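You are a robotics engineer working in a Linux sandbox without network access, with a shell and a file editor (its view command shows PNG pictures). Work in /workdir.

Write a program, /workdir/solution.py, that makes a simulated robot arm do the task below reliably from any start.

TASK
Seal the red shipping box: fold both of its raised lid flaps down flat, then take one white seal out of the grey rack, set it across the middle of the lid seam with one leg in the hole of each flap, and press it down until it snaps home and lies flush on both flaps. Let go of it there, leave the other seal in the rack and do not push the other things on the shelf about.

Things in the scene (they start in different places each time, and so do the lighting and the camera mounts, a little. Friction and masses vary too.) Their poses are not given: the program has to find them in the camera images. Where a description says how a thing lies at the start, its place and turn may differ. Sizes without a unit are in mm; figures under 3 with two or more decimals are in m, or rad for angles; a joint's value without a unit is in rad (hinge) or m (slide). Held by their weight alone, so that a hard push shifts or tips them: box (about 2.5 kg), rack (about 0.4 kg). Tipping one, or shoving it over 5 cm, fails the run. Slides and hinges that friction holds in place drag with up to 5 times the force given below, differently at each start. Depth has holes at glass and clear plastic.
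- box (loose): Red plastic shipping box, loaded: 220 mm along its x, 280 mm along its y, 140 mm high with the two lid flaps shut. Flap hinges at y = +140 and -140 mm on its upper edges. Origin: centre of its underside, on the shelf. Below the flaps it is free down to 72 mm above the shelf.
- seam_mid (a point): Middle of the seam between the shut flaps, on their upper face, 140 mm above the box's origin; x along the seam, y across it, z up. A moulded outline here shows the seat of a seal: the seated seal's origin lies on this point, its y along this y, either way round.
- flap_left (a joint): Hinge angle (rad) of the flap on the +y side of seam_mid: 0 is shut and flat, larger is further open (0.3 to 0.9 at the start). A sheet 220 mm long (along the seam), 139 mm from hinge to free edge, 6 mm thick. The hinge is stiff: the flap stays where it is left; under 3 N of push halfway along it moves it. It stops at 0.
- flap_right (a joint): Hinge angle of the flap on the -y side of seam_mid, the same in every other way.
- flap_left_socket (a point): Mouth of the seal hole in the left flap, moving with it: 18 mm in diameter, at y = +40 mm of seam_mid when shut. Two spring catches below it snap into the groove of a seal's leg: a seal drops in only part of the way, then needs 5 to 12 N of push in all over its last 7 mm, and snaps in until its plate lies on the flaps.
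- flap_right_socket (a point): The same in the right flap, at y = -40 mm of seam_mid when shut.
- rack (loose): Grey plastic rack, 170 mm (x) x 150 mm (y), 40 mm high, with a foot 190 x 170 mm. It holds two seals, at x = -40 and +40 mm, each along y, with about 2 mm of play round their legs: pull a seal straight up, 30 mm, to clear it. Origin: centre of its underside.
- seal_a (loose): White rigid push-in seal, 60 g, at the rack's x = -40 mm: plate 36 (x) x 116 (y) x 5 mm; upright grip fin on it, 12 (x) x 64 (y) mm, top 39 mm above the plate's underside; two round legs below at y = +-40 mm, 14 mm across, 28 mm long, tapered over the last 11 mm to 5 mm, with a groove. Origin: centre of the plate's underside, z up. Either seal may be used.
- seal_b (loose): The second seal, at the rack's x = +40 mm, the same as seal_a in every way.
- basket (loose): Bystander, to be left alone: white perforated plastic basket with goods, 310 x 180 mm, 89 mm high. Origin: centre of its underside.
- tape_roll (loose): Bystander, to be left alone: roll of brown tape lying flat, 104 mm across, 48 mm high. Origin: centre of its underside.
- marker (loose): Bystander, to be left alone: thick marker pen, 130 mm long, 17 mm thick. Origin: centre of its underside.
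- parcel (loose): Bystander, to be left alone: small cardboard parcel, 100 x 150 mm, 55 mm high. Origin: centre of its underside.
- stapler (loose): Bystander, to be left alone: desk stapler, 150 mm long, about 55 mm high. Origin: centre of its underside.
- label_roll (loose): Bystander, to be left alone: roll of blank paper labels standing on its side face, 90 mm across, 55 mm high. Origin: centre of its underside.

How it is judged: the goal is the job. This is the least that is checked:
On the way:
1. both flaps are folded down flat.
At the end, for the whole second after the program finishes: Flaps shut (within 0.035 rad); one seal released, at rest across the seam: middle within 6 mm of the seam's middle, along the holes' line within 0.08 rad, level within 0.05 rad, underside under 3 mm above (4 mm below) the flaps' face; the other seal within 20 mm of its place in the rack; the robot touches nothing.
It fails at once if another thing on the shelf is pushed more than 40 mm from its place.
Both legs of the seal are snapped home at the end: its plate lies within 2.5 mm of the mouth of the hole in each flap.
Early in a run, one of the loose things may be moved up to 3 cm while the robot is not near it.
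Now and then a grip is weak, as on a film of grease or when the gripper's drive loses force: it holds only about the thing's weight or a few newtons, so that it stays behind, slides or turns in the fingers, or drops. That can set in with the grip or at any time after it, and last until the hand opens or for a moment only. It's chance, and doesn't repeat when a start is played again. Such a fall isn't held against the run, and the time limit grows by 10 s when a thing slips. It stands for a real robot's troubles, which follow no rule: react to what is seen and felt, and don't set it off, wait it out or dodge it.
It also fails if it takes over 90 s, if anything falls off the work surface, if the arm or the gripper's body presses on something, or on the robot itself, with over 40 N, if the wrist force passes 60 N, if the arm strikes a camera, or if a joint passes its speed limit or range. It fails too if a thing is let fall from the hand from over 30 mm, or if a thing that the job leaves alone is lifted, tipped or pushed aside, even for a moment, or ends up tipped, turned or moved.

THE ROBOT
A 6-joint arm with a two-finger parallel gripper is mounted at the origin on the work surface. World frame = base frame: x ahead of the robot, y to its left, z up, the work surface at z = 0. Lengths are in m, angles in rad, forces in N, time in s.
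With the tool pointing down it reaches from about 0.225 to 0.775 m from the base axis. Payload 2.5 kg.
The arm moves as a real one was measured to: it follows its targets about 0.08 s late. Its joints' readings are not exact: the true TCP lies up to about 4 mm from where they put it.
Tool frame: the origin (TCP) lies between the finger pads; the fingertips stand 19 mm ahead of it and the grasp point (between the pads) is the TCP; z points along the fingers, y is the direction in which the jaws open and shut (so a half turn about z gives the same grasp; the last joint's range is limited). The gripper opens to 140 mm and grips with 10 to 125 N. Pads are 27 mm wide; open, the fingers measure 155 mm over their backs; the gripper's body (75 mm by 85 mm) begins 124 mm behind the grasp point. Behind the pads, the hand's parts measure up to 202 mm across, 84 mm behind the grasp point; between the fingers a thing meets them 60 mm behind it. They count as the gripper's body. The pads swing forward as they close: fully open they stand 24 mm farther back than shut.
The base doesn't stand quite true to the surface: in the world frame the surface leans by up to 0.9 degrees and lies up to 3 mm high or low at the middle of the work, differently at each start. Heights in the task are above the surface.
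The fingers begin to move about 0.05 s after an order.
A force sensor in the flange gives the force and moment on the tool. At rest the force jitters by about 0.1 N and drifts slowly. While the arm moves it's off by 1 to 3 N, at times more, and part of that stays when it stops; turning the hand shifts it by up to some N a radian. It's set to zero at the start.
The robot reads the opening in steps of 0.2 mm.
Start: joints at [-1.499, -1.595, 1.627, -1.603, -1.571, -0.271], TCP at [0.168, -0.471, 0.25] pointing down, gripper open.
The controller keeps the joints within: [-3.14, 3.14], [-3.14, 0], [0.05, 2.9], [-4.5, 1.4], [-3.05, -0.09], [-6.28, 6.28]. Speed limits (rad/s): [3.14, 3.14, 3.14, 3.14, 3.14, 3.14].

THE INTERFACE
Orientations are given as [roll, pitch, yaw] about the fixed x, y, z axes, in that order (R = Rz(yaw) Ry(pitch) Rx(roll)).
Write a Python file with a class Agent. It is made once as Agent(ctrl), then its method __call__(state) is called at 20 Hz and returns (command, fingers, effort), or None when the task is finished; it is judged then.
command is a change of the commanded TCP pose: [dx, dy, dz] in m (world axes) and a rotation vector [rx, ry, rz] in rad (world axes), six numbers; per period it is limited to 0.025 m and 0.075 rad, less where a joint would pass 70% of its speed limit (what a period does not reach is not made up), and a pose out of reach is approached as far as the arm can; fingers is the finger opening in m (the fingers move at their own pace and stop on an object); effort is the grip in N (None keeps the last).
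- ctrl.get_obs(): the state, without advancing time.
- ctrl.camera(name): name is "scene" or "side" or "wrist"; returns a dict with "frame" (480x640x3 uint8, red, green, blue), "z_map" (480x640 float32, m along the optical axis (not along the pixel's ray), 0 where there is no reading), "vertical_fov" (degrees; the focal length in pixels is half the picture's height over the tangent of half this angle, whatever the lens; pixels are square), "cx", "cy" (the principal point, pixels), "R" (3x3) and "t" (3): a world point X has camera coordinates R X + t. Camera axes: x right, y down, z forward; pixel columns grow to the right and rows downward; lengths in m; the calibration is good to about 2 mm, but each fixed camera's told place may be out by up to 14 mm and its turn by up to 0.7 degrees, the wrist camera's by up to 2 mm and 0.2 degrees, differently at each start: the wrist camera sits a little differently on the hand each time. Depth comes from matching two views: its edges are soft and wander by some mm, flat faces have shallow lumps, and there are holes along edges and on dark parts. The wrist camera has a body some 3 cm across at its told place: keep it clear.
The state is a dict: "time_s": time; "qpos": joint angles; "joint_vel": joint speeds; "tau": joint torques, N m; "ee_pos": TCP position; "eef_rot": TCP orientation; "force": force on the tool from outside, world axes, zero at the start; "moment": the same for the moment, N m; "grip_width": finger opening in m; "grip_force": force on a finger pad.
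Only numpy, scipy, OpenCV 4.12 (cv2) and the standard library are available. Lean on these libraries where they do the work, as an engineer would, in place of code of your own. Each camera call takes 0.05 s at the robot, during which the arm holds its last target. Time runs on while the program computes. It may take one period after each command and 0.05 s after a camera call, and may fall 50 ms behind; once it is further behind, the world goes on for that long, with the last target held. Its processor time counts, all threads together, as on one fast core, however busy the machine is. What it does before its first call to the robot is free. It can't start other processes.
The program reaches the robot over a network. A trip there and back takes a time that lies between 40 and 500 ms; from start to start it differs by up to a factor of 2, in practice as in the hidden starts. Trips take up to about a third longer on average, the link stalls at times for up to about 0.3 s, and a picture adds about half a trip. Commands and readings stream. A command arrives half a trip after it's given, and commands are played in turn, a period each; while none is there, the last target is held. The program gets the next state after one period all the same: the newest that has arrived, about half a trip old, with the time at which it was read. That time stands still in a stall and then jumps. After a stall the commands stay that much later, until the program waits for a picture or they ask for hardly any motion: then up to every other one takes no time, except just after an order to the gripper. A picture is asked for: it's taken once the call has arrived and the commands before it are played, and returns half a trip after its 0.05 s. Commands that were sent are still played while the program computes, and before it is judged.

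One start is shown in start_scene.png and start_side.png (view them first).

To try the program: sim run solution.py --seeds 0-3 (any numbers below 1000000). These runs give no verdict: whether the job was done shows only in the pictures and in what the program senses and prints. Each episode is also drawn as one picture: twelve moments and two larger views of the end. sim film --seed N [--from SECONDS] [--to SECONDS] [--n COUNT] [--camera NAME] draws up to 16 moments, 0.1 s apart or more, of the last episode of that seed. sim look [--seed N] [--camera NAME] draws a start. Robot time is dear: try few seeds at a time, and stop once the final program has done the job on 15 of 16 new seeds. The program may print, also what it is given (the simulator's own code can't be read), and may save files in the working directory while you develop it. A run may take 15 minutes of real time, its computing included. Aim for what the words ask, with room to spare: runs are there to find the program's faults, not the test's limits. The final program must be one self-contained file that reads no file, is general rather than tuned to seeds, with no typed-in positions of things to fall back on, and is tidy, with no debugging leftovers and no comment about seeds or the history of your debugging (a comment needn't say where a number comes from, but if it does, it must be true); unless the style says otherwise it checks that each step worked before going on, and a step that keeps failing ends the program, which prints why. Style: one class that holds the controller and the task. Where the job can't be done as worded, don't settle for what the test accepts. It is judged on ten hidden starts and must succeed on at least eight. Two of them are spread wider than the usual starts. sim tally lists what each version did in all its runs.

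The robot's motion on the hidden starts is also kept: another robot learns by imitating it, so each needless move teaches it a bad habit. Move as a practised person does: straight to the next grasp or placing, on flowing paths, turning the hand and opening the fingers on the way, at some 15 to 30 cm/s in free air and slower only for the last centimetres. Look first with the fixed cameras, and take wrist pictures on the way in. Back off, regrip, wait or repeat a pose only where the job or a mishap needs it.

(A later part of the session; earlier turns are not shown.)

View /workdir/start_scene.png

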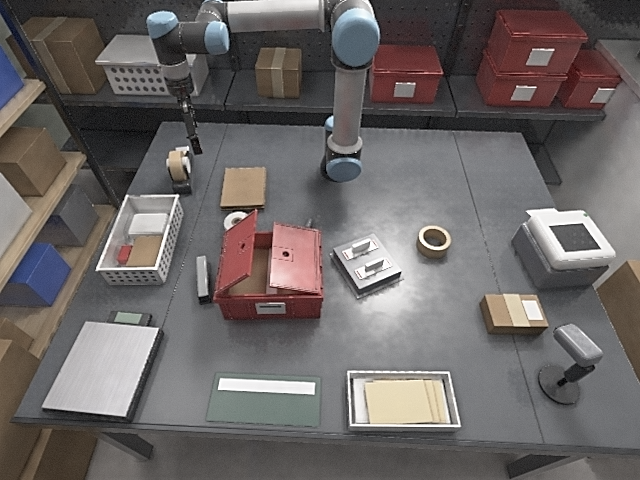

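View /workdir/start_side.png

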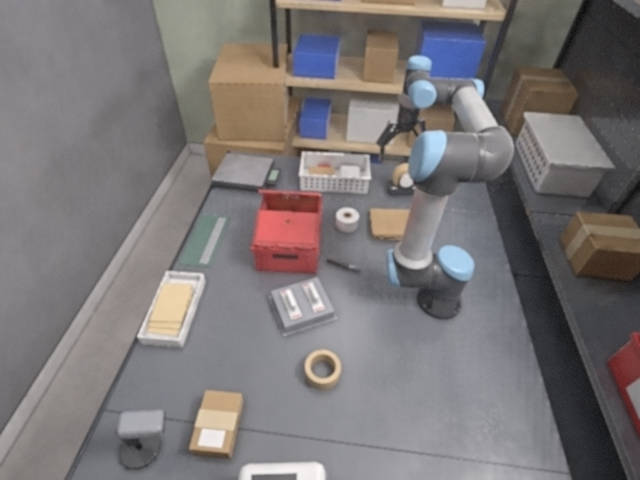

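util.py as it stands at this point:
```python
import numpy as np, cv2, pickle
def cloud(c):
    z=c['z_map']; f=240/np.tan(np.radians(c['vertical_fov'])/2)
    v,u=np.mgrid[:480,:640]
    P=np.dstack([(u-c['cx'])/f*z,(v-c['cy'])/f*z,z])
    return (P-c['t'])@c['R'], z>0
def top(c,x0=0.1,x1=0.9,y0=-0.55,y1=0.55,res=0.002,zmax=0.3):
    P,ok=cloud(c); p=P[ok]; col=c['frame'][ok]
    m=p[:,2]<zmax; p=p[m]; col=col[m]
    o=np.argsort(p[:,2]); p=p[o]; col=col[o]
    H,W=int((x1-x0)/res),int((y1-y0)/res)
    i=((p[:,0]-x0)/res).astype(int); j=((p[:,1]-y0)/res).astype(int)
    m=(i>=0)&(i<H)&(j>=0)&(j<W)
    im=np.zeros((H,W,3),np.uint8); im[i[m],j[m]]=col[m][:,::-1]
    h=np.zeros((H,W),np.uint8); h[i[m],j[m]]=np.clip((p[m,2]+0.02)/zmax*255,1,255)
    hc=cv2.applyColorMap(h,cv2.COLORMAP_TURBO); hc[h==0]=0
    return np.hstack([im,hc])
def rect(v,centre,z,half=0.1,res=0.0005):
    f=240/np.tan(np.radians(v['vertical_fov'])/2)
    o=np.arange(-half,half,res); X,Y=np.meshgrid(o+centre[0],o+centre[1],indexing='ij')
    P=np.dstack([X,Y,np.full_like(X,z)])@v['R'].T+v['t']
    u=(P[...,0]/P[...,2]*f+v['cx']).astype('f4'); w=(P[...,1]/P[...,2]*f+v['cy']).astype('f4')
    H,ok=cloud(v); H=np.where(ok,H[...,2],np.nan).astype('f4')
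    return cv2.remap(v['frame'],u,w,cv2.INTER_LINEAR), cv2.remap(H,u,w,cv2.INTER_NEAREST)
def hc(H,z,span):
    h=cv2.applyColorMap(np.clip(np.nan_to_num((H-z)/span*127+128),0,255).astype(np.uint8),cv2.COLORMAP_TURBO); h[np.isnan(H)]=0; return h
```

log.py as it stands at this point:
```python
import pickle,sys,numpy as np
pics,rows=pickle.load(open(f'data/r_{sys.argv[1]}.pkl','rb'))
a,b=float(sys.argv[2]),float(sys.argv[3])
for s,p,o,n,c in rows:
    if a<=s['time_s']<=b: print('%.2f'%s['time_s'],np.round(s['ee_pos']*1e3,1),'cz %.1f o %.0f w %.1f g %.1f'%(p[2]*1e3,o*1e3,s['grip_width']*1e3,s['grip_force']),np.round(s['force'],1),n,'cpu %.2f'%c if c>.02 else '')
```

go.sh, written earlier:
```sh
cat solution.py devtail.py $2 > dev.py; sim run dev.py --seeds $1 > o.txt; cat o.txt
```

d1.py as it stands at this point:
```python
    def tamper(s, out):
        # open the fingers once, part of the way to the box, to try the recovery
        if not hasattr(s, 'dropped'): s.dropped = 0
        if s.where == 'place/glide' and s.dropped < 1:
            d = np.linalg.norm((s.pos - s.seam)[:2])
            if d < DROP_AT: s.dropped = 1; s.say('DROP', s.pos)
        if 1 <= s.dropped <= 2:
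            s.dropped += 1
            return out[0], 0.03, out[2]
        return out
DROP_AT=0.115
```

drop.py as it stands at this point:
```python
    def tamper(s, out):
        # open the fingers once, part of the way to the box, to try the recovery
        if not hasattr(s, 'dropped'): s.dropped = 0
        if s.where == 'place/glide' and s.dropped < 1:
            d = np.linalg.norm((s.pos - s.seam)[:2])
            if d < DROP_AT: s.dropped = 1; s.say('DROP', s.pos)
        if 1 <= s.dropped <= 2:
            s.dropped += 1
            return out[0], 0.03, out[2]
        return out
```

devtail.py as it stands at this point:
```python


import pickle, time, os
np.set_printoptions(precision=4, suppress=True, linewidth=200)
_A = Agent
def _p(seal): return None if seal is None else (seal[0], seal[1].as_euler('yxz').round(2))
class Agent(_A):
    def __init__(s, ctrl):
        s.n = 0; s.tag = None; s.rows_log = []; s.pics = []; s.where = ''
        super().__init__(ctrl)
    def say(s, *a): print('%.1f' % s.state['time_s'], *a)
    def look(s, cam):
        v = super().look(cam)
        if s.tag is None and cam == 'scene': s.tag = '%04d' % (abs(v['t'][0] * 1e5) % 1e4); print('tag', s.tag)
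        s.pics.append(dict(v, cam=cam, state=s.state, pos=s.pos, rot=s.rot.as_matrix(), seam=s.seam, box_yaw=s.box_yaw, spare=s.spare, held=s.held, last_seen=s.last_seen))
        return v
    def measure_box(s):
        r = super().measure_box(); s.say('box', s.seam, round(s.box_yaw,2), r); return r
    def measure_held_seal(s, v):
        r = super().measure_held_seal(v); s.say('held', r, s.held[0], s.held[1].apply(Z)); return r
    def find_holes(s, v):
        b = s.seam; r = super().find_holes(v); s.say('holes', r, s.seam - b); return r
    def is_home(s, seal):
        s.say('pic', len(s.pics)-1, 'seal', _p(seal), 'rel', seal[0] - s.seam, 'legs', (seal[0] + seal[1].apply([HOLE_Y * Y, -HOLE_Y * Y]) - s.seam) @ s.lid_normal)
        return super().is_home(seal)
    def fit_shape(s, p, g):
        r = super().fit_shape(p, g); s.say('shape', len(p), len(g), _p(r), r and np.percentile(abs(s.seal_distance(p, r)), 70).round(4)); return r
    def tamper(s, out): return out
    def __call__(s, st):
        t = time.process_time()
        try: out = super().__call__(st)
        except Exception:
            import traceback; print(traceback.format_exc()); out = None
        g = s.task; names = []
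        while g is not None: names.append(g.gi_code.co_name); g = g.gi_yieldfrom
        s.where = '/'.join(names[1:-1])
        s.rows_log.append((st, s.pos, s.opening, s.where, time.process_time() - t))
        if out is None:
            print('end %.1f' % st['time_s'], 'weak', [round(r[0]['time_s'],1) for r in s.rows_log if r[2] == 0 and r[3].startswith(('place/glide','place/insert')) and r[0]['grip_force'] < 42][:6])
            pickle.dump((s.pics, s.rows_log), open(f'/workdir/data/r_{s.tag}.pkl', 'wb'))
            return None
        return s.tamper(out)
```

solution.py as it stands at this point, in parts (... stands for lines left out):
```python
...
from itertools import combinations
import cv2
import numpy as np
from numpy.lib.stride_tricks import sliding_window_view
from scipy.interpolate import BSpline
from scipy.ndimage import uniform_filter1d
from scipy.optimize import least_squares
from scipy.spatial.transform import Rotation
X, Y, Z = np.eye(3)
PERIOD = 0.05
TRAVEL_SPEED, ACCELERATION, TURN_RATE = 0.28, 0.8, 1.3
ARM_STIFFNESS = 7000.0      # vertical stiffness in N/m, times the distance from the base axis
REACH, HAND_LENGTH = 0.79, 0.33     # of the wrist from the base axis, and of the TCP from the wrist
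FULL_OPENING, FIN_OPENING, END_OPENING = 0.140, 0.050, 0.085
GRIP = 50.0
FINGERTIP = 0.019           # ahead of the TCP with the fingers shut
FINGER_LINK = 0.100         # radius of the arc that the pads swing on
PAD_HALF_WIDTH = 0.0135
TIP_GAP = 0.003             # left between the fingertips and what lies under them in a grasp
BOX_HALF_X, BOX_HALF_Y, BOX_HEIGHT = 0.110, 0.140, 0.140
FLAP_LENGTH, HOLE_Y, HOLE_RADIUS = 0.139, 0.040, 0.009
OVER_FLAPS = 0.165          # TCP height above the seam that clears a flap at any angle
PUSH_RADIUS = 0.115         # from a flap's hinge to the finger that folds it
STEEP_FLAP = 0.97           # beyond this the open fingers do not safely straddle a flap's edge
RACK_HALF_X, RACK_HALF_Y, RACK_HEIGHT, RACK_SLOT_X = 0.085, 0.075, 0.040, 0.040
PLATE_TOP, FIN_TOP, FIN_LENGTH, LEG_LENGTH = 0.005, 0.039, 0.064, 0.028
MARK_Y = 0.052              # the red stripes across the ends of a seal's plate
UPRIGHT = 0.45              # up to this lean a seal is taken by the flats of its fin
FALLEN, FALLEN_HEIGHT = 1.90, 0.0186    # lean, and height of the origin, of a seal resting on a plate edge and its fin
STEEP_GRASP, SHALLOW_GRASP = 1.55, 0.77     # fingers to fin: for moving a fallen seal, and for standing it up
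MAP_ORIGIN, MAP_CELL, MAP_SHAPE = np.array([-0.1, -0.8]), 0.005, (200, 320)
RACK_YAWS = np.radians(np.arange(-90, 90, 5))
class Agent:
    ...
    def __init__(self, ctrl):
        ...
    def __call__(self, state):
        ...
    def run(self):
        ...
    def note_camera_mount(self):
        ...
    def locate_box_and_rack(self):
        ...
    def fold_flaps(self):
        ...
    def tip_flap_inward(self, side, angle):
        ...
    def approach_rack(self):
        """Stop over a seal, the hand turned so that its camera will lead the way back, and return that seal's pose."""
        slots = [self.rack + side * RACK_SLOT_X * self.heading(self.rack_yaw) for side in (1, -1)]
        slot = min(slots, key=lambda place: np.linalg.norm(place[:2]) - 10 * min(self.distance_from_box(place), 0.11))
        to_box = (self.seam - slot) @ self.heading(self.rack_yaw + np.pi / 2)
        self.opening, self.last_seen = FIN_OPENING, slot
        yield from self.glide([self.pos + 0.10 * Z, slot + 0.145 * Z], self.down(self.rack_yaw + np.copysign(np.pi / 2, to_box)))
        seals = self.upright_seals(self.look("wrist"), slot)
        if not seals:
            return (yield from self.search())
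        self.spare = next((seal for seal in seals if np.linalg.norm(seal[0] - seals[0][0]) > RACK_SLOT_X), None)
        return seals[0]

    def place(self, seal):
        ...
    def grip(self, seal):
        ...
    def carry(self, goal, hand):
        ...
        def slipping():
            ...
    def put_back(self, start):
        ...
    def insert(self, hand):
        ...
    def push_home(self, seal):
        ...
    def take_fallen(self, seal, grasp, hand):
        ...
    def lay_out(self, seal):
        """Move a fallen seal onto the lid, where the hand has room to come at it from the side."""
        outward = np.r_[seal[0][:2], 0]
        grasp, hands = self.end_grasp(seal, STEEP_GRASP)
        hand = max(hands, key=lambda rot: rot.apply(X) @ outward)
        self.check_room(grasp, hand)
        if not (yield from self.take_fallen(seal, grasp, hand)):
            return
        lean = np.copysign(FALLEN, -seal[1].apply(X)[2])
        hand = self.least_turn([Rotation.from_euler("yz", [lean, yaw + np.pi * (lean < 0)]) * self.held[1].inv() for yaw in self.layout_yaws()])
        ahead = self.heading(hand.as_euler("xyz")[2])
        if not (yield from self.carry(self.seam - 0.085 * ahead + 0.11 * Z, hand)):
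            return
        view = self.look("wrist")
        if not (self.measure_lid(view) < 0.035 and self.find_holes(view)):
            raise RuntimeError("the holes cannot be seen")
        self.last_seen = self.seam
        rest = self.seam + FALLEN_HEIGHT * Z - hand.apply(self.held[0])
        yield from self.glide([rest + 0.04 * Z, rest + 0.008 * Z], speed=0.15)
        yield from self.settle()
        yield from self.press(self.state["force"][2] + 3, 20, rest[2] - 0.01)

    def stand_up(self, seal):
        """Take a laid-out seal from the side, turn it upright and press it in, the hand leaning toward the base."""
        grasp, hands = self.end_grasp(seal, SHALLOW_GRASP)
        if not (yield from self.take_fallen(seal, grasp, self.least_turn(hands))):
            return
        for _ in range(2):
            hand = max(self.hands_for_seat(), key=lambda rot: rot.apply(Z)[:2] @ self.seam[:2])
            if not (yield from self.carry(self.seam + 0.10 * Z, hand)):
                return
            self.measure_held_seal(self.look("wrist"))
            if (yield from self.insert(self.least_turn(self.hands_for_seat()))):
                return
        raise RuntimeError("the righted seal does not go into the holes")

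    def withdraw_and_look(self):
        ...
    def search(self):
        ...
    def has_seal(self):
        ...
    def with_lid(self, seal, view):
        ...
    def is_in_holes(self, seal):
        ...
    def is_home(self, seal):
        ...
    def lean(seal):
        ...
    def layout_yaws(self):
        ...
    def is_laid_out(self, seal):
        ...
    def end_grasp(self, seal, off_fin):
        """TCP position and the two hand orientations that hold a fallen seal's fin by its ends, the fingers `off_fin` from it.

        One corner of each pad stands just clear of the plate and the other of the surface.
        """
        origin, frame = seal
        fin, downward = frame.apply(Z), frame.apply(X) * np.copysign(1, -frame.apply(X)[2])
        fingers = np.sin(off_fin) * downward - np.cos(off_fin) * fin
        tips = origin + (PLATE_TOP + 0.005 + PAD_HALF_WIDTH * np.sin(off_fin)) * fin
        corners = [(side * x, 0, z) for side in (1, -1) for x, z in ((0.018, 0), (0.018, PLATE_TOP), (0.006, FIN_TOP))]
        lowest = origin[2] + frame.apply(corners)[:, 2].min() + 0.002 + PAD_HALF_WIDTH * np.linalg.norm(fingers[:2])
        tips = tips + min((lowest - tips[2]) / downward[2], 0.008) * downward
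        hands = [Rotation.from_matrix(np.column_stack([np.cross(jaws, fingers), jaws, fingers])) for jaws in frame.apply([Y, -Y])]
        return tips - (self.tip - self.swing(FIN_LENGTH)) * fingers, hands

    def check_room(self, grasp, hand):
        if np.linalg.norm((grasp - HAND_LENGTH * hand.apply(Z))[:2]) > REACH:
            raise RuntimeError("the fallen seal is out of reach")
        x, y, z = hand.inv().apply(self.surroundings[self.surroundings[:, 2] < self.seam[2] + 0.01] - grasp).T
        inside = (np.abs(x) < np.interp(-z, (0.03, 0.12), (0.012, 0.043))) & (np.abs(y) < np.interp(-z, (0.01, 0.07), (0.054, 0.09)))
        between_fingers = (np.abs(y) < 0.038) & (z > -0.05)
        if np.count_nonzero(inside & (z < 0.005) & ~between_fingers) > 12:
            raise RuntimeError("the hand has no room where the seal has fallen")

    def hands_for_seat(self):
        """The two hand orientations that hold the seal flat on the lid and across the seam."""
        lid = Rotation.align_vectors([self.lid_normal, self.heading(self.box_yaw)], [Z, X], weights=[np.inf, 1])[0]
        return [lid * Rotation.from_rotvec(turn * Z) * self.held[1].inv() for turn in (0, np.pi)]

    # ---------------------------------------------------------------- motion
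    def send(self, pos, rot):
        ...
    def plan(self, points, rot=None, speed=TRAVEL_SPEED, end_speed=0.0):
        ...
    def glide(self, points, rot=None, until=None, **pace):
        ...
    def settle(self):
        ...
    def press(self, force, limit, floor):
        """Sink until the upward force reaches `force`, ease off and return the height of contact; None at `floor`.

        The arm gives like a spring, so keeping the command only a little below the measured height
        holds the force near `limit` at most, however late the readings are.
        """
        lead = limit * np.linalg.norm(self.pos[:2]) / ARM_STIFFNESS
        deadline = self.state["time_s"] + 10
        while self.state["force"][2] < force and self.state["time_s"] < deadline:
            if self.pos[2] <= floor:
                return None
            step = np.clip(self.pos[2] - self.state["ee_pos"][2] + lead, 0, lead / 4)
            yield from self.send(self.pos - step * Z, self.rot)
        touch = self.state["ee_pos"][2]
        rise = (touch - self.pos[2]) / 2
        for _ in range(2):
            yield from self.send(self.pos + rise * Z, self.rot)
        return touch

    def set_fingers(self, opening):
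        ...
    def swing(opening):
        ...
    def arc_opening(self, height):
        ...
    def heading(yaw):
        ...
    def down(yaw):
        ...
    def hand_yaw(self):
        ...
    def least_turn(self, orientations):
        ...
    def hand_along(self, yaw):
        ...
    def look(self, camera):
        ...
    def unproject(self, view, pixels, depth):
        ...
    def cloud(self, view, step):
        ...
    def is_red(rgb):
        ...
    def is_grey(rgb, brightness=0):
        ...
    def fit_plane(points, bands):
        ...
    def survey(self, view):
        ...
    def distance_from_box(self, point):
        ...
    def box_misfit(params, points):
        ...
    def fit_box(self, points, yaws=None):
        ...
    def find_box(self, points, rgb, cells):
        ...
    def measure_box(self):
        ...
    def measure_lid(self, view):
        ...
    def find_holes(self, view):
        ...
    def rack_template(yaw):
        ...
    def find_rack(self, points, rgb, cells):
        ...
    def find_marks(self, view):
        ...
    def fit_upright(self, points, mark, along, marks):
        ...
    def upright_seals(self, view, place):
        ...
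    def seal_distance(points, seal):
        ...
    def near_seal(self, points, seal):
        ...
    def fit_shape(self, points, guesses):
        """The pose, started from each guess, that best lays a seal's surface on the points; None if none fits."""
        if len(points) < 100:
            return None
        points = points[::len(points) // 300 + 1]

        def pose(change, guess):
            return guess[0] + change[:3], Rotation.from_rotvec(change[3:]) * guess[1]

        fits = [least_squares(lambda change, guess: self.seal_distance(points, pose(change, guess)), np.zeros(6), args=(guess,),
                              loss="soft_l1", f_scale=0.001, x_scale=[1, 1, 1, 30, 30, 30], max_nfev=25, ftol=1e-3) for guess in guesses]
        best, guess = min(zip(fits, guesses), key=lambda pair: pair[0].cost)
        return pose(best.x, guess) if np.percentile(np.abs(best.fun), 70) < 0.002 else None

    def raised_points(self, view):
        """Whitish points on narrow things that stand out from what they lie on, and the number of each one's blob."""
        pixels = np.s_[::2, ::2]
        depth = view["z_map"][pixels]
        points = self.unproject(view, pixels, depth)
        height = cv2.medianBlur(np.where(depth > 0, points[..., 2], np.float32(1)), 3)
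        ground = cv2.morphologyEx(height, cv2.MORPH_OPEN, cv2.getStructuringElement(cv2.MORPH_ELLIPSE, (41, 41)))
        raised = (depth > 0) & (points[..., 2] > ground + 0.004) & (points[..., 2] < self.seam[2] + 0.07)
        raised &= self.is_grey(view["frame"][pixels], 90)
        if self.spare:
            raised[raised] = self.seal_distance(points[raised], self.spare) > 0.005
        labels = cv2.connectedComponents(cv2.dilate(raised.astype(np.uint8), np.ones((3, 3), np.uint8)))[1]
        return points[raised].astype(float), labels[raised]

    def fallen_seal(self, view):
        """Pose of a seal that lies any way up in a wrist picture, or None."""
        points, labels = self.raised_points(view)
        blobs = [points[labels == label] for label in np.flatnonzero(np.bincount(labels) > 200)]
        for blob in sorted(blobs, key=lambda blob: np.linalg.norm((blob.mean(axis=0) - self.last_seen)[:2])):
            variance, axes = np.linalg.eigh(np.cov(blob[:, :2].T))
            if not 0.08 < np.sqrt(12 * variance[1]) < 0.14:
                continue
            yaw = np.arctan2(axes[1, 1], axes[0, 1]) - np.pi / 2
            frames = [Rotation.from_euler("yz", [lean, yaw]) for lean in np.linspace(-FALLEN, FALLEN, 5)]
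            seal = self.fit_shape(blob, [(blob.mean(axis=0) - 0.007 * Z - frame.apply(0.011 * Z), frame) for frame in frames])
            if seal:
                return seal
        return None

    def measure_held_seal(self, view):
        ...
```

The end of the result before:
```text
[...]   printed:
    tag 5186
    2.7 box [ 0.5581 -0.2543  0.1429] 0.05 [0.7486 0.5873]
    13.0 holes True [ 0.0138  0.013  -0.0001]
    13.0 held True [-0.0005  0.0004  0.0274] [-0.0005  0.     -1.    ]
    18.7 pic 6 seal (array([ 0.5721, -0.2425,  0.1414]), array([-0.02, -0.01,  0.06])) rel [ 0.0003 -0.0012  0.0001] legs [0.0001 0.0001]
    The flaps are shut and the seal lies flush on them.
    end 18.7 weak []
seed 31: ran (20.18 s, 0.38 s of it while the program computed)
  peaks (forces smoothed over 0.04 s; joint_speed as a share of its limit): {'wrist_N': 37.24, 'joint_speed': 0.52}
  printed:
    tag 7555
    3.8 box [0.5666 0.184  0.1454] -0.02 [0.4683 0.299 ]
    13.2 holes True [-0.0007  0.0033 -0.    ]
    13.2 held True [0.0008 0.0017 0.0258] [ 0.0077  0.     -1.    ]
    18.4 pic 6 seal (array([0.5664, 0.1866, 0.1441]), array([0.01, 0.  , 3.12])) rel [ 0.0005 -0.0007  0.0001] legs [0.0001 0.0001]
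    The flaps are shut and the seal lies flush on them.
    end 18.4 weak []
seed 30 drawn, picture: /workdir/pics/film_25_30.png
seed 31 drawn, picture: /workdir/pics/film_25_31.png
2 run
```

```bash
cd /workdir; sed -i "s#'place/glide' and#'place/carry/glide' and#" drop.py; sed -i "s#('place/glide','place/insert')#('place/carry','place/insert')#" devtail.py; cp drop.py d1.py; echo "DROP_AT=0.115" >> d1.py; sh go.sh 30-31 d1.py
```

```text
seed 30: ran (23.68 s, 0.33 s of it while the program computed)
  peaks (forces smoothed over 0.04 s; joint_speed as a share of its limit): {'wrist_N': 32.17, 'joint_speed': 0.5}
  printed:
    tag 5186
    2.7 box [ 0.5573 -0.2541  0.1428] 0.05 [0.7468 0.5917]
    12.6 DROP [ 0.4899 -0.167   0.2414]
    13.0 holes True [ 0.0147  0.0127 -0.0001]
    13.0 shape 1099 1 None None
    13.0 held False [ 0.     -0.      0.0268] [-0.  0. -1.]
    14.0 pic 6 seal (array([ 0.4863, -0.173 ,  0.1674]), array([-0.  ,  0.01, -3.1 ])) rel [-0.0857  0.0683  0.0264] legs [0.0278 0.0279]
    The seal is not home yet: going on from where it lies.
    16.1 holes True [ 0.0002  0.0005 -0.    ]
    16.1 held True [-0.0005  0.0001  0.0268] [ 0.0061  0.     -1.    ]
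    22.0 pic 8 seal (array([ 0.5721, -0.2419,  0.1414]), array([-0.01, -0.01,  0.06])) rel [-0.0002 -0.0011  0.0001] legs [0.0002 0.    ]
    The flaps are shut and the seal lies flush on them.
    end 22.0 weak [12.9, 12.9, 13.0, 13.5, 13.6, 13.6]
seed 31: ran (17.95 s, 0.25 s of it while the program computed)
  peaks (forces smoothed over 0.04 s; joint_speed as a share of its limit): {'wrist_N': 27.59, 'joint_speed': 0.51}
  printed:
    tag 7555
    3.9 box [0.5675 0.1821 0.1448] -0.02 [0.4815 0.2999]
    12.8 DROP [0.5022 0.093  0.2454]
    13.1 holes True [-0.0018  0.0052 -0.    ]
    13.1 shape 1333 1 None None
    13.1 held False [ 0.     -0.      0.0264] [ 0.  0. -1.]
    15.1 shape 931 5 None None
    16.2 shape 1010 5 (array([0.3352, 0.0732, 0.0168]), array([1.84, 0.  , 0.67])) 0.0016
    16.2 pic 8 seal (array([0.3352, 0.0732, 0.0168]), array([1.84, 0.  , 0.67])) rel [-0.2305 -0.1141 -0.1264] legs [-0.1229 -0.124 ]
    The seal is not home yet: going on from where it lies.
    Giving up: the hand has no room where the seal has fallen.
    end 16.2 weak [13.1, 13.1, 13.5, 13.6, 13.6]
seed 30 drawn, picture: /workdir/pics/film_27_30.png
seed 31 drawn, picture: /workdir/pics/film_27_31.png
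2 run
```

```bash
cd /workdir; python -c "
from util import *
pics,_=pickle.load(open('data/r_7555.pkl','rb'));p2,_=pickle.load(open('data/r_5186.pkl','rb'))
cv2.imwrite('m.png',np.hstack([p['frame'][...,::-1] for p in pics[7:9]+p2[6:7]]))
from solution import *
class C:
    def camera(s,n): return pics[s.k]
    def get_obs(s): return pics[8]['state']
c=C();a=Agent(c);a.seam=pics[8]['seam'];a.spare=pics[8]['spare'];a.last_seen=pics[8]['last_seen']
c.k=8;v=a.look('');seal=a.fallen_seal(v);g,h=a.end_grasp(seal,STEEP_GRASP);P=a.cloud(v,3)[0];P=P[P[:,2]<.155]
L=h[0].inv().apply(P-g);x,y,z=L.T
inside = (np.abs(x) < np.interp(-z, (0.03, 0.12), (0.012, 0.043))) & (np.abs(y) < np.interp(-z, (0.01, 0.07), (0.054, 0.09)))&(z<.005)&~((np.abs(y) < 0.038) & (z > -0.05))
print(g,np.c_[L[inside],P[inside]].round(3)[::3])
"
```

View /workdir/m.png

```text
[0.35497776 0.08891653 0.01863245] [[-0.043 -0.059 -0.143  0.456  0.093  0.143]
 [-0.043 -0.062 -0.143  0.458  0.091  0.143]
 [-0.042 -0.064 -0.143  0.458  0.089  0.143]
 [-0.039 -0.064 -0.139  0.456  0.087  0.141]
 [-0.038 -0.06  -0.128  0.45   0.087  0.13 ]
 [-0.039 -0.068 -0.142  0.458  0.085  0.144]
 [-0.036 -0.063 -0.13   0.45   0.084  0.133]
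 [-0.038 -0.069 -0.14   0.458  0.083  0.142]
 [-0.035 -0.064 -0.126  0.45   0.083  0.129]
 [-0.036 -0.071 -0.141  0.458  0.08   0.143]
 [-0.042 -0.075 -0.139  0.465  0.081  0.139]
 [-0.033 -0.071 -0.14   0.456  0.078  0.143]
 [-0.039 -0.075 -0.141  0.463  0.078  0.142]
 [-0.034 -0.066 -0.121  0.449  0.079  0.125]
 [-0.033 -0.074 -0.14   0.458  0.076  0.143]
 [-0.039 -0.078 -0.14   0.465  0.076  0.141]
 [-0.037 -0.065 -0.104  0.447  0.079  0.107]
 [-0.032 -0.076 -0.139  0.458  0.074  0.142]
 [-0.038 -0.08  -0.14   0.465  0.074  0.141]
 [-0.032 -0.072 -0.122  0.451  0.074  0.126]
 [-0.033 -0.079 -0.139  0.46   0.072  0.142]
 [-0.038 -0.083 -0.14   0.467  0.071  0.142]
 [-0.032 -0.073 -0.117  0.451  0.072  0.121]
 [-0.031 -0.081 -0.14   0.46   0.069  0.143]
 [-0.037 -0.085 -0.139  0.467  0.069  0.14 ]
 [-0.042 -0.089 -0.14   0.474  0.069  0.14 ]
 [-0.028 -0.081 -0.138  0.458  0.067  0.142]
 [-0.034 -0.085 -0.138  0.464  0.067  0.141]
 [-0.039 -0.089 -0.14   0.471  0.067  0.141]
 [-0.027 -0.082 -0.135  0.457  0.065  0.14 ]
 [-0.033 -0.088 -0.14   0.467  0.065  0.143]
 [-0.025 -0.082 -0.131  0.455  0.063  0.137]
 [-0.029 -0.087 -0.138  0.462  0.063  0.142]
 [-0.026 -0.08  -0.116  0.451  0.063  0.122]
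 [-0.026 -0.087 -0.137  0.46   0.06   0.142]
 [-0.022 -0.085 -0.13   0.454  0.059  0.136]
 [-0.021 -0.084 -0.122  0.451  0.057  0.129]
 [-0.024 -0.082 -0.097  0.446  0.057  0.104]
 [-0.02  -0.085 -0.106  0.447  0.054  0.114]
 [-0.017 -0.09  -0.121  0.451  0.05   0.129]]
```

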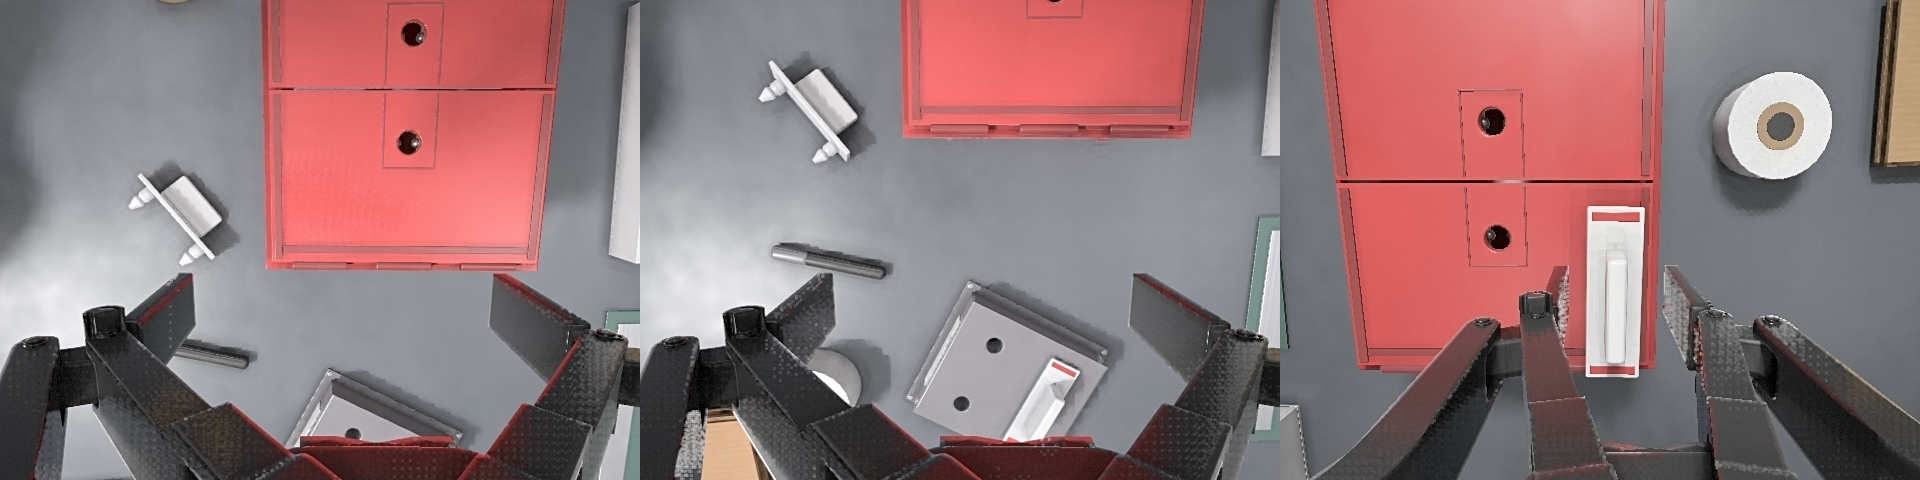

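```bash
cd /workdir; cat > ed.py <<'E'
s=open('solution.py').read()
def rep(a,b):
    global s
    assert s.count(a)==1,(a,s.count(a)); s=s.replace(a,b)
def between(a,b,new):
    global s
    i=s.index(a); j=s.index(b,i); s=s[:i]+new+s[j:]
def done(): open('solution.py','w').write(s)
E
python - <<'E'
exec(open('ed.py').read())
between("    def check_room","    def hands_for_seat",'''    def has_room(self, grasp, hand):
        """Whether the arm reaches this grasp, with the hand's fingers, linkage and body clear of the surroundings."""
        x, y, z = hand.inv().apply(self.surroundings[self.surroundings[:, 2] < self.seam[2] + 0.01] - grasp).T
        x, y = np.abs(x), np.abs(y)
        fingers = (x < 0.012) & (y > 0.038) & (y < 0.054) & (z < 0.005) & (z > -0.05)
        linkage = (x < 0.024) & (y < 0.094) & (z < -0.04) & (z > -0.13)
        body = (x < 0.043) & (y < 0.048) & (z < -0.11)
        return np.count_nonzero(fingers | linkage | body) < 12 and np.linalg.norm((grasp - HAND_LENGTH * hand.apply(Z))[:2]) < REACH

''')
between("        outward = np.r_[seal[0][:2], 0]","        if not (yield from self.take_fallen",'''        for off_fin in (STEEP_GRASP, FALLEN):
            grasp, hands = self.end_grasp(seal, off_fin)
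            hand = max(hands, key=lambda rot: rot.apply(X)[:2] @ grasp[:2])
            if self.has_room(grasp, hand):
                break
        else:
            raise RuntimeError("the seal has fallen where the hand cannot get at it")
''')
rep("        tips = origin + (PLATE_TOP + 0.005 + PAD_HALF_WIDTH * np.sin(off_fin)) * fin",
"""        overhang = 0.023 * max(-1 / np.tan(off_fin), 0)         # of the plate's upper edge, seen along the fingers
        tips = origin + (PLATE_TOP + 0.005 + overhang + PAD_HALF_WIDTH * np.sin(off_fin)) * fin""")
rep('''        return pose(best.x, guess) if np.percentile(np.abs(best.fun), 70) < 0.002 else None
''','''        seal = pose(best.x, guess)
        on_fin = np.mean((points - seal[0]) @ seal[1].apply(Z) > 0.012)
        return seal if np.percentile(np.abs(best.fun), 70) < 0.0027 and 0.1 < on_fin < 0.85 else None
''')
rep("            if not 0.08 < np.sqrt(12 * variance[1]) < 0.14:","            width, length = np.sqrt(12 * variance)\n            if not (0.08 < length < 0.14 and 0.025 < width < 0.075):")
done()
E
sh go.sh 31 d1.py;  cp drop.py d2.py; echo "DROP_AT=0.27" >> d2.py; sh go.sh 33-34 d2.py
```

```text
seed 31: ran (53.53 s, 0.54 s of it while the program computed)
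  peaks (forces smoothed over 0.04 s; joint_speed as a share of its limit): {'wrist_N': 30.9, 'joint_speed': 0.69}
  printed:
    tag 7555
    4.0 box [0.5674 0.1824 0.145 ] -0.02 [0.4783 0.2996]
    12.9 DROP [0.5019 0.0935 0.2454]
    13.3 holes True [-0.0017  0.0048 -0.    ]
    13.3 shape 1302 1 None None
    13.3 held False [-0.     -0.      0.0264] [ 0.  0. -1.]
    15.3 shape 931 5 (array([0.3472, 0.1269, 0.0175]), array([ 1.87,  0.01, -0.73])) 0.0016
    15.3 pic 7 seal (array([0.3472, 0.1269, 0.0175]), array([ 1.87,  0.01, -0.73])) rel [-0.2185 -0.0602 -0.1256] legs [-0.1223 -0.1228]
    The seal is not home yet: going on from where it lies.
    23.7 holes True [-0.0042 -0.0013 -0.    ]
    29.0 shape 1724 5 (array([0.5596, 0.1867, 0.1622]), array([-1.89, -0.01,  1.45])) 0.001
    29.0 pic 9 seal (array([0.5596, 0.1867, 0.1622]), array([-1.89, -0.01,  1.45])) rel [-0.0018  0.0008  0.0176] legs [0.0176 0.0176]
    The seal is not home yet: going on from where it lies.
    36.7 shape 2173 1 (array([0.5747, 0.1812, 0.2151]), array([-0.05, -0.02,  3.13])) 0.0019
    36.7 held True [-0.0109  0.0038  0.0308] [ 0.7389 -0.     -0.6738]
    51.8 pic 11 seal (array([0.5648, 0.1857, 0.1439]), array([-0.  ,  0.  ,  3.12])) rel [ 0.0033 -0.0002  0.0003] legs [0.0003 0.0002]
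    The flaps are shut and the seal lies flush on them.
    end 51.8 weak [13.3, 13.7, 13.8, 13.8]
seed 31 drawn, picture: /workdir/pics/film_28_31.png
1 run
seed 33: ran (18.12 s, 0.7 s of it while the program computed)
  peaks (forces smoothed over 0.04 s; joint_speed as a share of its limit): {'wrist_N': 24.56, 'joint_speed': 0.49}
  printed:
    tag 8275
    3.4 box [0.4977 0.0812 0.1355] -0.15 [0.3125 0.6009]
    11.0 DROP [ 0.5976 -0.1694  0.2417]
    13.4 shape 1077 5 None None
    14.5 shape 571 5 None None
    14.5 shape 947 5 None None
    14.5 shape 1073 5 None None
    16.1 shape 969 5 None None
    16.1 shape 752 5 None None
    Giving up: the seal cannot be found.
    end 16.1 weak [11.2, 11.3, 11.3, 11.4, 11.4, 11.5]
seed 34: ran (43.28 s, 0.28 s of it while the program computed)
  peaks (forces smoothed over 0.04 s; joint_speed as a share of its limit): {'wrist_N': 28.12, 'joint_speed': 0.54}
  printed:
    tag 7180
    3.0 box [ 0.5951 -0.2303  0.1363] 0.09 [0.369  0.5215]
    11.9 DROP [0.6108 0.0383 0.2449]
    14.4 shape 1035 5 (array([ 0.683 , -0.0103,  0.0135]), array([ 1.89, -0.01, -0.04])) 0.0014
    14.4 pic 6 seal (array([ 0.683 , -0.0103,  0.0135]), array([ 1.89, -0.01, -0.04])) rel [ 0.088   0.22   -0.1221] legs [-0.1206 -0.1202]
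    The seal is not home yet: going on from where it lies.
    22.3 holes True [-0.0192  0.01    0.0001]
    27.8 shape 1697 5 (array([ 0.5767, -0.2211,  0.1536]), array([1.9 , 0.01, 1.64])) 0.0009
    27.8 pic 8 seal (array([ 0.5767, -0.2211,  0.1536]), array([1.9 , 0.01, 1.64])) rel [ 0.0008 -0.0008  0.0179] legs [0.0179 0.0179]
    The seal is not home yet: going on from where it lies.
    35.0 shape 1614 1 (array([ 0.586 , -0.2177,  0.2049]), array([0.02, 0.  , 0.12])) 0.0008
    35.0 held True [-0.0136 -0.001   0.0298] [ 0.7031 -0.     -0.7111]
    41.5 pic 10 seal (array([ 0.5752, -0.2223,  0.1352]), array([-0.01, -0.  , -3.04])) rel [-0.0006 -0.0021  0.    ] legs [-0.0002  0.0003]
    The flaps are shut and the seal lies flush on them.
    end 41.5 weak [12.2, 12.2, 12.3, 12.3, 12.4, 12.4]
seed 33 drawn, picture: /workdir/pics/film_30_33.png
seed 34 drawn, picture: /workdir/pics/film_30_34.png
2 run
```

```bash
cd /workdir; python log.py 7555 36.5 50 | awk 'NR%8==0' | cut -c1-110; python -c "
from util import *
pics,_=pickle.load(open('data/r_8275.pkl','rb'))
cv2.imwrite('m.png',np.hstack([p['frame'][...,::-1] for p in pics[-3:]]))"; sim film --seed 34 --from 14 --to 42 --n 16
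```

View /workdir/m.png

```text
37.17 [561.3 185.9 244.4] cz 235.5 o 0 w 60.7 g 52.0 [-4.9  0.4 -2.6] stand_up/insert/glide 
37.57 [546.8 189.8 216.8] cz 203.2 o 0 w 60.7 g 52.0 [-5.1  0.5 -4.2] stand_up/insert/press 
37.97 [545.8 190.  202. ] cz 198.2 o 0 w 60.7 g 52.0 [-4.9  0.2 -2. ] stand_up/insert/press 
38.36 [545.8 190.  195.9] cz 192.1 o 0 w 60.7 g 52.0 [-5.4  0.3 -2.8] stand_up/insert/press 
38.77 [545.9 189.7 190.6] cz 186.8 o 0 w 60.7 g 52.0 [-4.1 -1.9 -1.7] stand_up/insert/press 
39.17 [546.1 189.7 185.5] cz 181.7 o 0 w 60.7 g 51.9 [-3.6 -1.9 -0.7] stand_up/insert/press 
39.56 [546.6 189.7 182.3] cz 178.5 o 0 w 60.7 g 52.5 [-4.9 -2.7  8.5] stand_up/insert/press 
39.96 [546.6 189.6 179.8] cz 177.1 o 0 w 60.7 g 52.4 [-5.1 -2.6  6.9] stand_up/insert/press 
40.36 [546.3 189.5 177.4] cz 174.6 o 0 w 60.7 g 51.7 [ 0.3 -2.8 -0.3] stand_up/insert/press 
40.76 [546.9 189.5 176.7] cz 173.9 o 0 w 60.7 g 52.6 [-3.8 -2.9 10.6] stand_up/insert/press 
41.17 [547.  189.5 176.6] cz 173.8 o 0 w 60.7 g 52.7 [-4.  -3.4 11.4] stand_up/insert/press 
41.56 [547.  189.5 176.5] cz 173.8 o 0 w 60.7 g 52.7 [-4.2 -3.2 11.5] stand_up/insert/press 
41.97 [547.  189.5 176.5] cz 173.8 o 0 w 60.7 g 52.7 [-4.2 -3.2 11.7] stand_up/insert/press 
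42.37 [547.  189.5 176.5] cz 173.8 o 0 w 60.7 g 52.7 [-4.1 -3.6 11.9] stand_up/insert/press 
42.77 [547.  189.5 176.5] cz 173.8 o 0 w 60.7 g 52.7 [-4.2 -3.6 11.8] stand_up/insert/press 
43.17 [547.  189.5 176.5] cz 173.8 o 0 w 60.7 g 52.7 [-4.1 -3.7 11.8] stand_up/insert/press 
43.57 [547.  189.5 176.5] cz 173.8 o 0 w 60.7 g 52.7 [-4.1 -3.3 11.8] stand_up/insert/press 
43.97 [547.  189.5 176.5] cz 173.8 o 0 w 60.7 g 52.7 [-4.2 -3.3 11.7] stand_up/insert/press 
44.37 [547.  189.5 176.5] cz 173.8 o 0 w 60.7 g 52.7 [-4.2 -3.6 11.8] stand_up/insert/press 
44.77 [547.  189.5 176.5] cz 173.8 o 0 w 60.7 g 52.7 [-4.5 -3.4 11.8] stand_up/insert/press 
45.17 [547.  189.5 176.5] cz 173.8 o 0 w 60.7 g 52.7 [-3.9 -3.4 12. ] stand_up/insert/press 
45.56 [547.  189.5 176.5] cz 173.8 o 0 w 60.7 g 52.7 [-4.  -3.5 11.8] stand_up/insert/press 
45.96 [547.  189.5 176.5] cz 173.8 o 0 w 60.7 g 52.7 [-4.1 -3.4 11.8] stand_up/insert/press 
46.36 [547.  189.5 176.5] cz 173.8 o 0 w 60.7 g 52.7 [-4.  -3.3 11.8] stand_up/insert/press 
46.77 [547.  189.5 176.5] cz 173.8 o 0 w 60.7 g 52.7 [-4.  -3.7 12. ] stand_up/insert/press 
47.16 [547.  189.5 176.5] cz 173.8 o 0 w 60.7 g 52.7 [-4.1 -3.5 11.7] stand_up/insert/press 
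47.57 [547.  189.5 176.5] cz 173.8 o 0 w 60.7 g 52.7 [-4.1 -3.3 12. ] stand_up/insert/press 
47.96 [547.  189.5 176.5] cz 173.8 o 0 w 60.7 g 52.7 [-4.3 -3.3 12.1] stand_up/insert/press 
48.37 [547.  189.5 176.5] cz 173.8 o 0 w 60.7 g 52.7 [-4.2 -3.3 11.9] stand_up/insert/press 
48.77 [547.  189.5 176.5] cz 173.8 o 0 w 60.7 g 52.7 [-4.5 -3.6 11.9] stand_up/insert/press 
49.17 [547.  189.5 176.5] cz 173.8 o 0 w 60.7 g 52.7 [-4.1 -3.6 11.7] stand_up/insert/press 
49.57 [547.  189.5 176.5] cz 173.8 o 0 w 60.7 g 52.7 [-4.2 -3.4 12. ] stand_up/insert/press 
49.96 [546.8 189.5 176.8] cz 176.5 o 85 w 60.7 g 52.1 [-0.2 -2.8  5. ] withdraw_and_look/set_fingers 
picture: /workdir/pics/part_0_34.png
```

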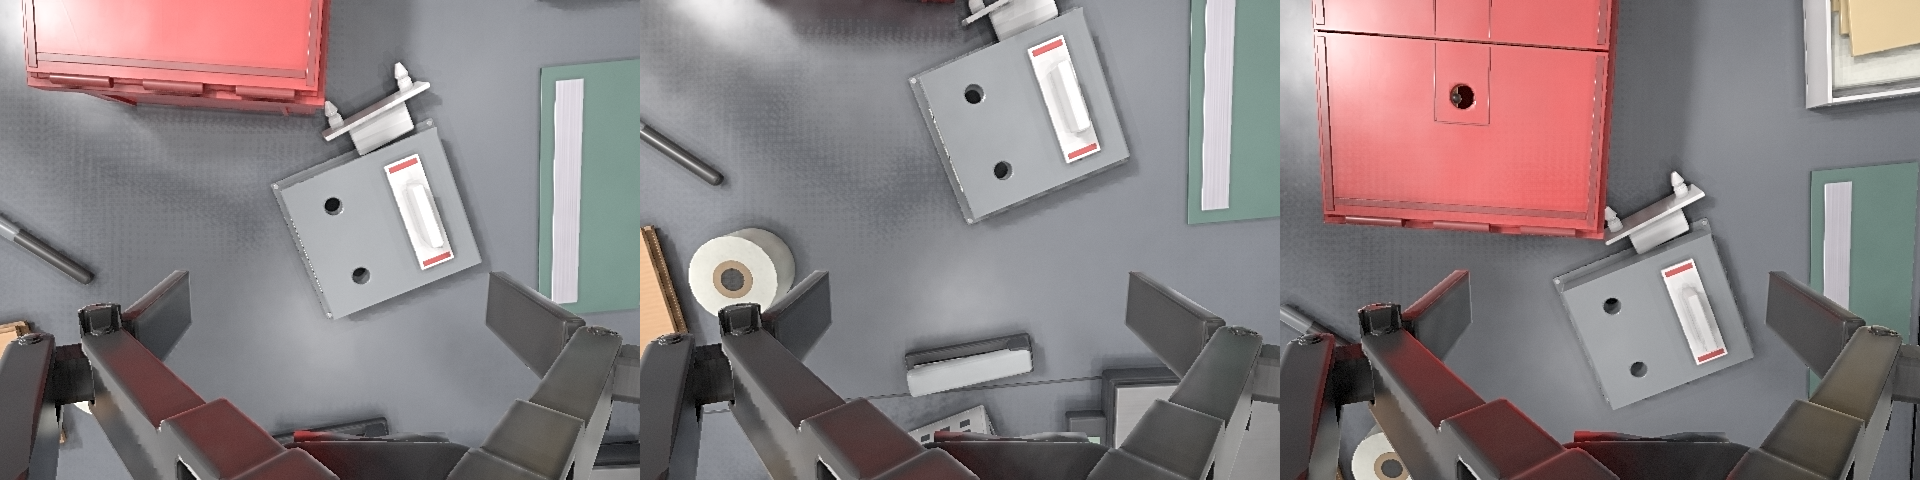

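```bash
cd /workdir; cat > t3.py <<'E'
from util import *
from solution import *
import sys
pics,_=pickle.load(open(f'data/r_{sys.argv[1]}.pkl','rb'))
class C:
    def camera(s,n): return pics[s.k]
    def get_obs(s): return pics[-1]['state']
c=C();a=Agent(c);ims=[]
for k in map(int,sys.argv[2:]):
    for n in ('seam','spare','last_seen'): setattr(a,n,pics[k][n])
    c.k=k;v=a.look('');P,L=a.raised_points(v); q=P@v['R'].T+v['t']
    im=v['frame'][...,::-1].copy(); col=np.random.RandomState(0).randint(0,255,(999,3))
    u=np.round(q[:,0]/q[:,2]*v['f']+v['cx']).astype(int);w=np.round(q[:,1]/q[:,2]*v['f']+v['cy']).astype(int)
    for d in (0,1):
        for e in (0,1): im[w+d,u+e]=col[L]
    ims.append(im); seal=a.fallen_seal(v); print(seal and (seal[0],seal[1].as_euler('yxz')))
    if seal:
        a.surroundings=a.cloud(v,3)[0]
        for o in (STEEP_GRASP,FALLEN):
            g,h=a.end_grasp(seal,o); print(a.has_room(g,h[0]))
cv2.imwrite('m.png',np.hstack(ims))
E
python t3.py 8275 -3 -1
```

View /workdir/m.png

View /workdir/pics/part_0_34.png

```text
None
None
```

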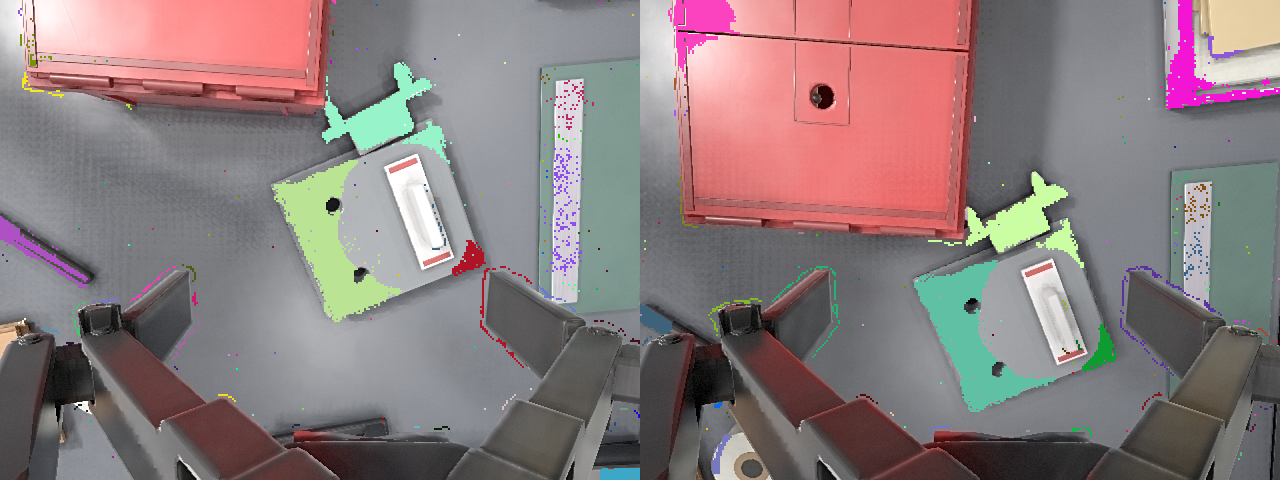

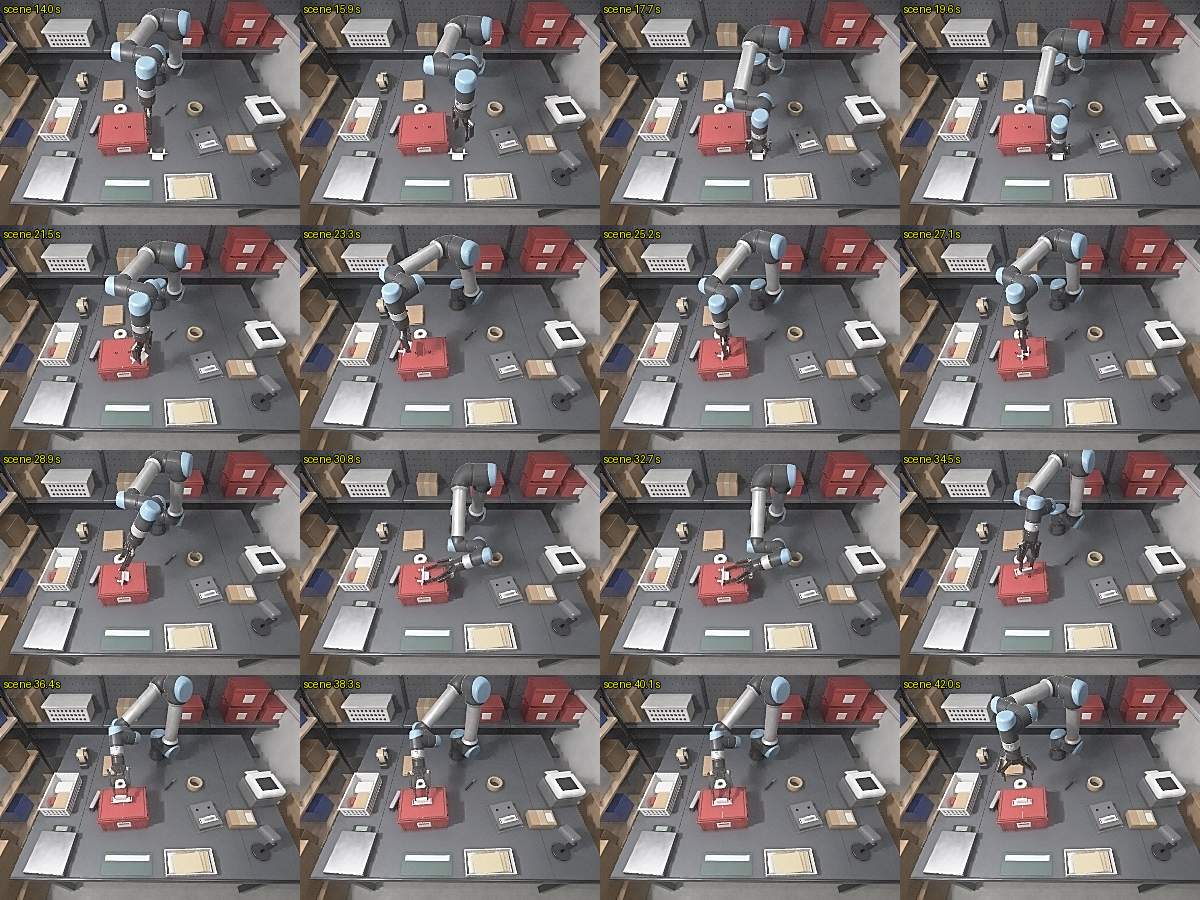

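```bash
cd /workdir; python - <<'E'
exec(open('ed.py').read())
rep('''        return seals[0]

    def place''','''        if self.spare:
            across = self.spare[0] - seals[0][0]
            self.rack, self.rack_yaw = seals[0][0] + across / 2, np.arctan2(across[1], across[0])
        return seals[0]

    def place''')
rep('''        if self.spare:
            raised[raised] = self.seal_distance(points[raised], self.spare) > 0.005
''','''        if self.spare:
            local = Rotation.from_rotvec(-self.rack_yaw * Z).apply(points[raised] - self.rack)
            rack = np.all(np.abs(local[:, :2]) < (RACK_HALF_X + 0.008, RACK_HALF_Y + 0.008), axis=1) & (local[:, 2] < 0.005)
            raised[raised] = ~rack & (self.seal_distance(points[raised], self.spare) > 0.006)
''')
between("        lead = limit *","        touch = self.state",'''        lead = limit * np.linalg.norm(self.pos[:2]) / ARM_STIFFNESS
        deadline = self.state["time_s"] + 10
        heights = {}
        while self.state["force"][2] < force and self.state["time_s"] < deadline:
            if self.pos[2] <= floor:
                return None
            heights[self.state["time_s"]] = self.state["ee_pos"][2]
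            if len(heights) > 8 and np.ptp(list(heights.values())[-6:]) < 0.0002 and self.state["force"][2] > force / 3:
                lead, heights = 1.3 * lead, {}      # stopped short of the force: the arm is softer in this pose
            step = np.clip(self.pos[2] - self.state["ee_pos"][2] + lead, 0, lead / 4)
            yield from self.send(self.pos - step * Z, self.rot)
''')
done()
E
python - <<'E'
import re
s=open('/workdir/t3.py').read()
s=s.replace("    c.k=k;","    a.rack_yaw=a.spare[1].as_euler('xyz')[2]; ax=a.heading(a.rack_yaw); a.rack=a.spare[0]-0.04*ax*np.sign(ax[0])\n    c.k=k;")
open('/workdir/t3.py','w').write(s)
E
python t3.py 8275 -3 -1
cat > d3.py <<'E'
    def tamper(s, out):
        # first lift: drive force cut; second lift: seal left behind; then the first press stops early
        s.lifts = getattr(s, 'lifts', 0)
        if s.where == 'place/carry/glide' and not s.rows_log[-2][3].startswith('place/carry'): s.lifts += 1; s.k = 0
        if s.where.startswith('place/carry'):
            s.k += 1
            if s.lifts == 1 and s.k > 5: return out[0], out[1], 10.0
            if s.lifts == 2 and 2 < s.k < 12: return out[0], 0.018, out[2]
        return out
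    def press(s, force, limit, floor):
        if limit == 46: floor += 0.004
        if limit == 33: return s.pos[2]
        return (yield from super().press(force, limit, floor))
STEEP_FLAP = 0.6
E
sh go.sh 3-4 d3.py
```

```text
(array([ 0.64413719, -0.0677203 ,  0.01036671]), array([-1.76206678,  0.01768802,  1.95959859]))
True
True
(array([ 0.64302067, -0.06907273,  0.01148313]), array([-1.77493307,  0.0285115 ,  1.96826662]))
True
True
seed 3: ran (28.02 s, 0.06 s of it while the program computed)
  peaks (forces smoothed over 0.04 s; joint_speed as a share of its limit): {'wrist_N': 38.94, 'joint_speed': 0.55}
  printed:
    tag 8650
    3.6 box [0.5577 0.1582 0.1424] 0.05 [0.6832 0.71  ]
    19.4 holes True [-0.0005  0.0013 -0.    ]
    19.4 held True [0.0006 0.0008 0.0255] [ 0.0066  0.     -1.    ]
    22.8 pic 6 seal (array([0.5573, 0.1592, 0.1497]), array([ 0.01,  0.  , -3.09])) rel [ 0.0001 -0.0003  0.0086] legs [0.0086 0.0087]
    The seal is not home yet: going on from where it lies.
    26.5 pic 7 seal (array([0.5577, 0.1593, 0.141 ]), array([-0.  ,  0.  , -3.09])) rel [ 0.0006 -0.0002 -0.    ] legs [ 0.0001 -0.0001]
    The flaps are shut and the seal lies flush on them.
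    end 26.5 weak []
seed 4: ran (24.38 s, 0.37 s of it while the program computed)
  peaks (forces smoothed over 0.04 s; joint_speed as a share of its limit): {'wrist_N': 36.51, 'joint_speed': 0.52}
  printed:
    tag 5443
    3.1 box [ 0.6425 -0.1044  0.1405] -0.25 [0.8558 0.3898]
    15.5 holes True [-0.0013  0.001   0.    ]
    15.5 held True [-0.0004  0.0002  0.0283] [ 0.007  0.    -1.   ]
    19.0 pic 6 seal (array([ 0.6405, -0.1038,  0.1478]), array([0.01, 0.01, 2.89])) rel [-0.0007 -0.0004  0.0089] legs [0.0087 0.0091]
    The seal is not home yet: going on from where it lies.
    22.7 pic 7 seal (array([ 0.6407, -0.1048,  0.1388]), array([-0.01,  0.01,  2.89])) rel [-0.0005 -0.0014  0.0002] legs [0.0003 0.0001]
    The flaps are shut and the seal lies flush on them.
    end 22.7 weak []
seed 3 drawn, picture: /workdir/pics/film_32_3.png
seed 4 drawn, picture: /workdir/pics/film_32_4.png
2 run
```

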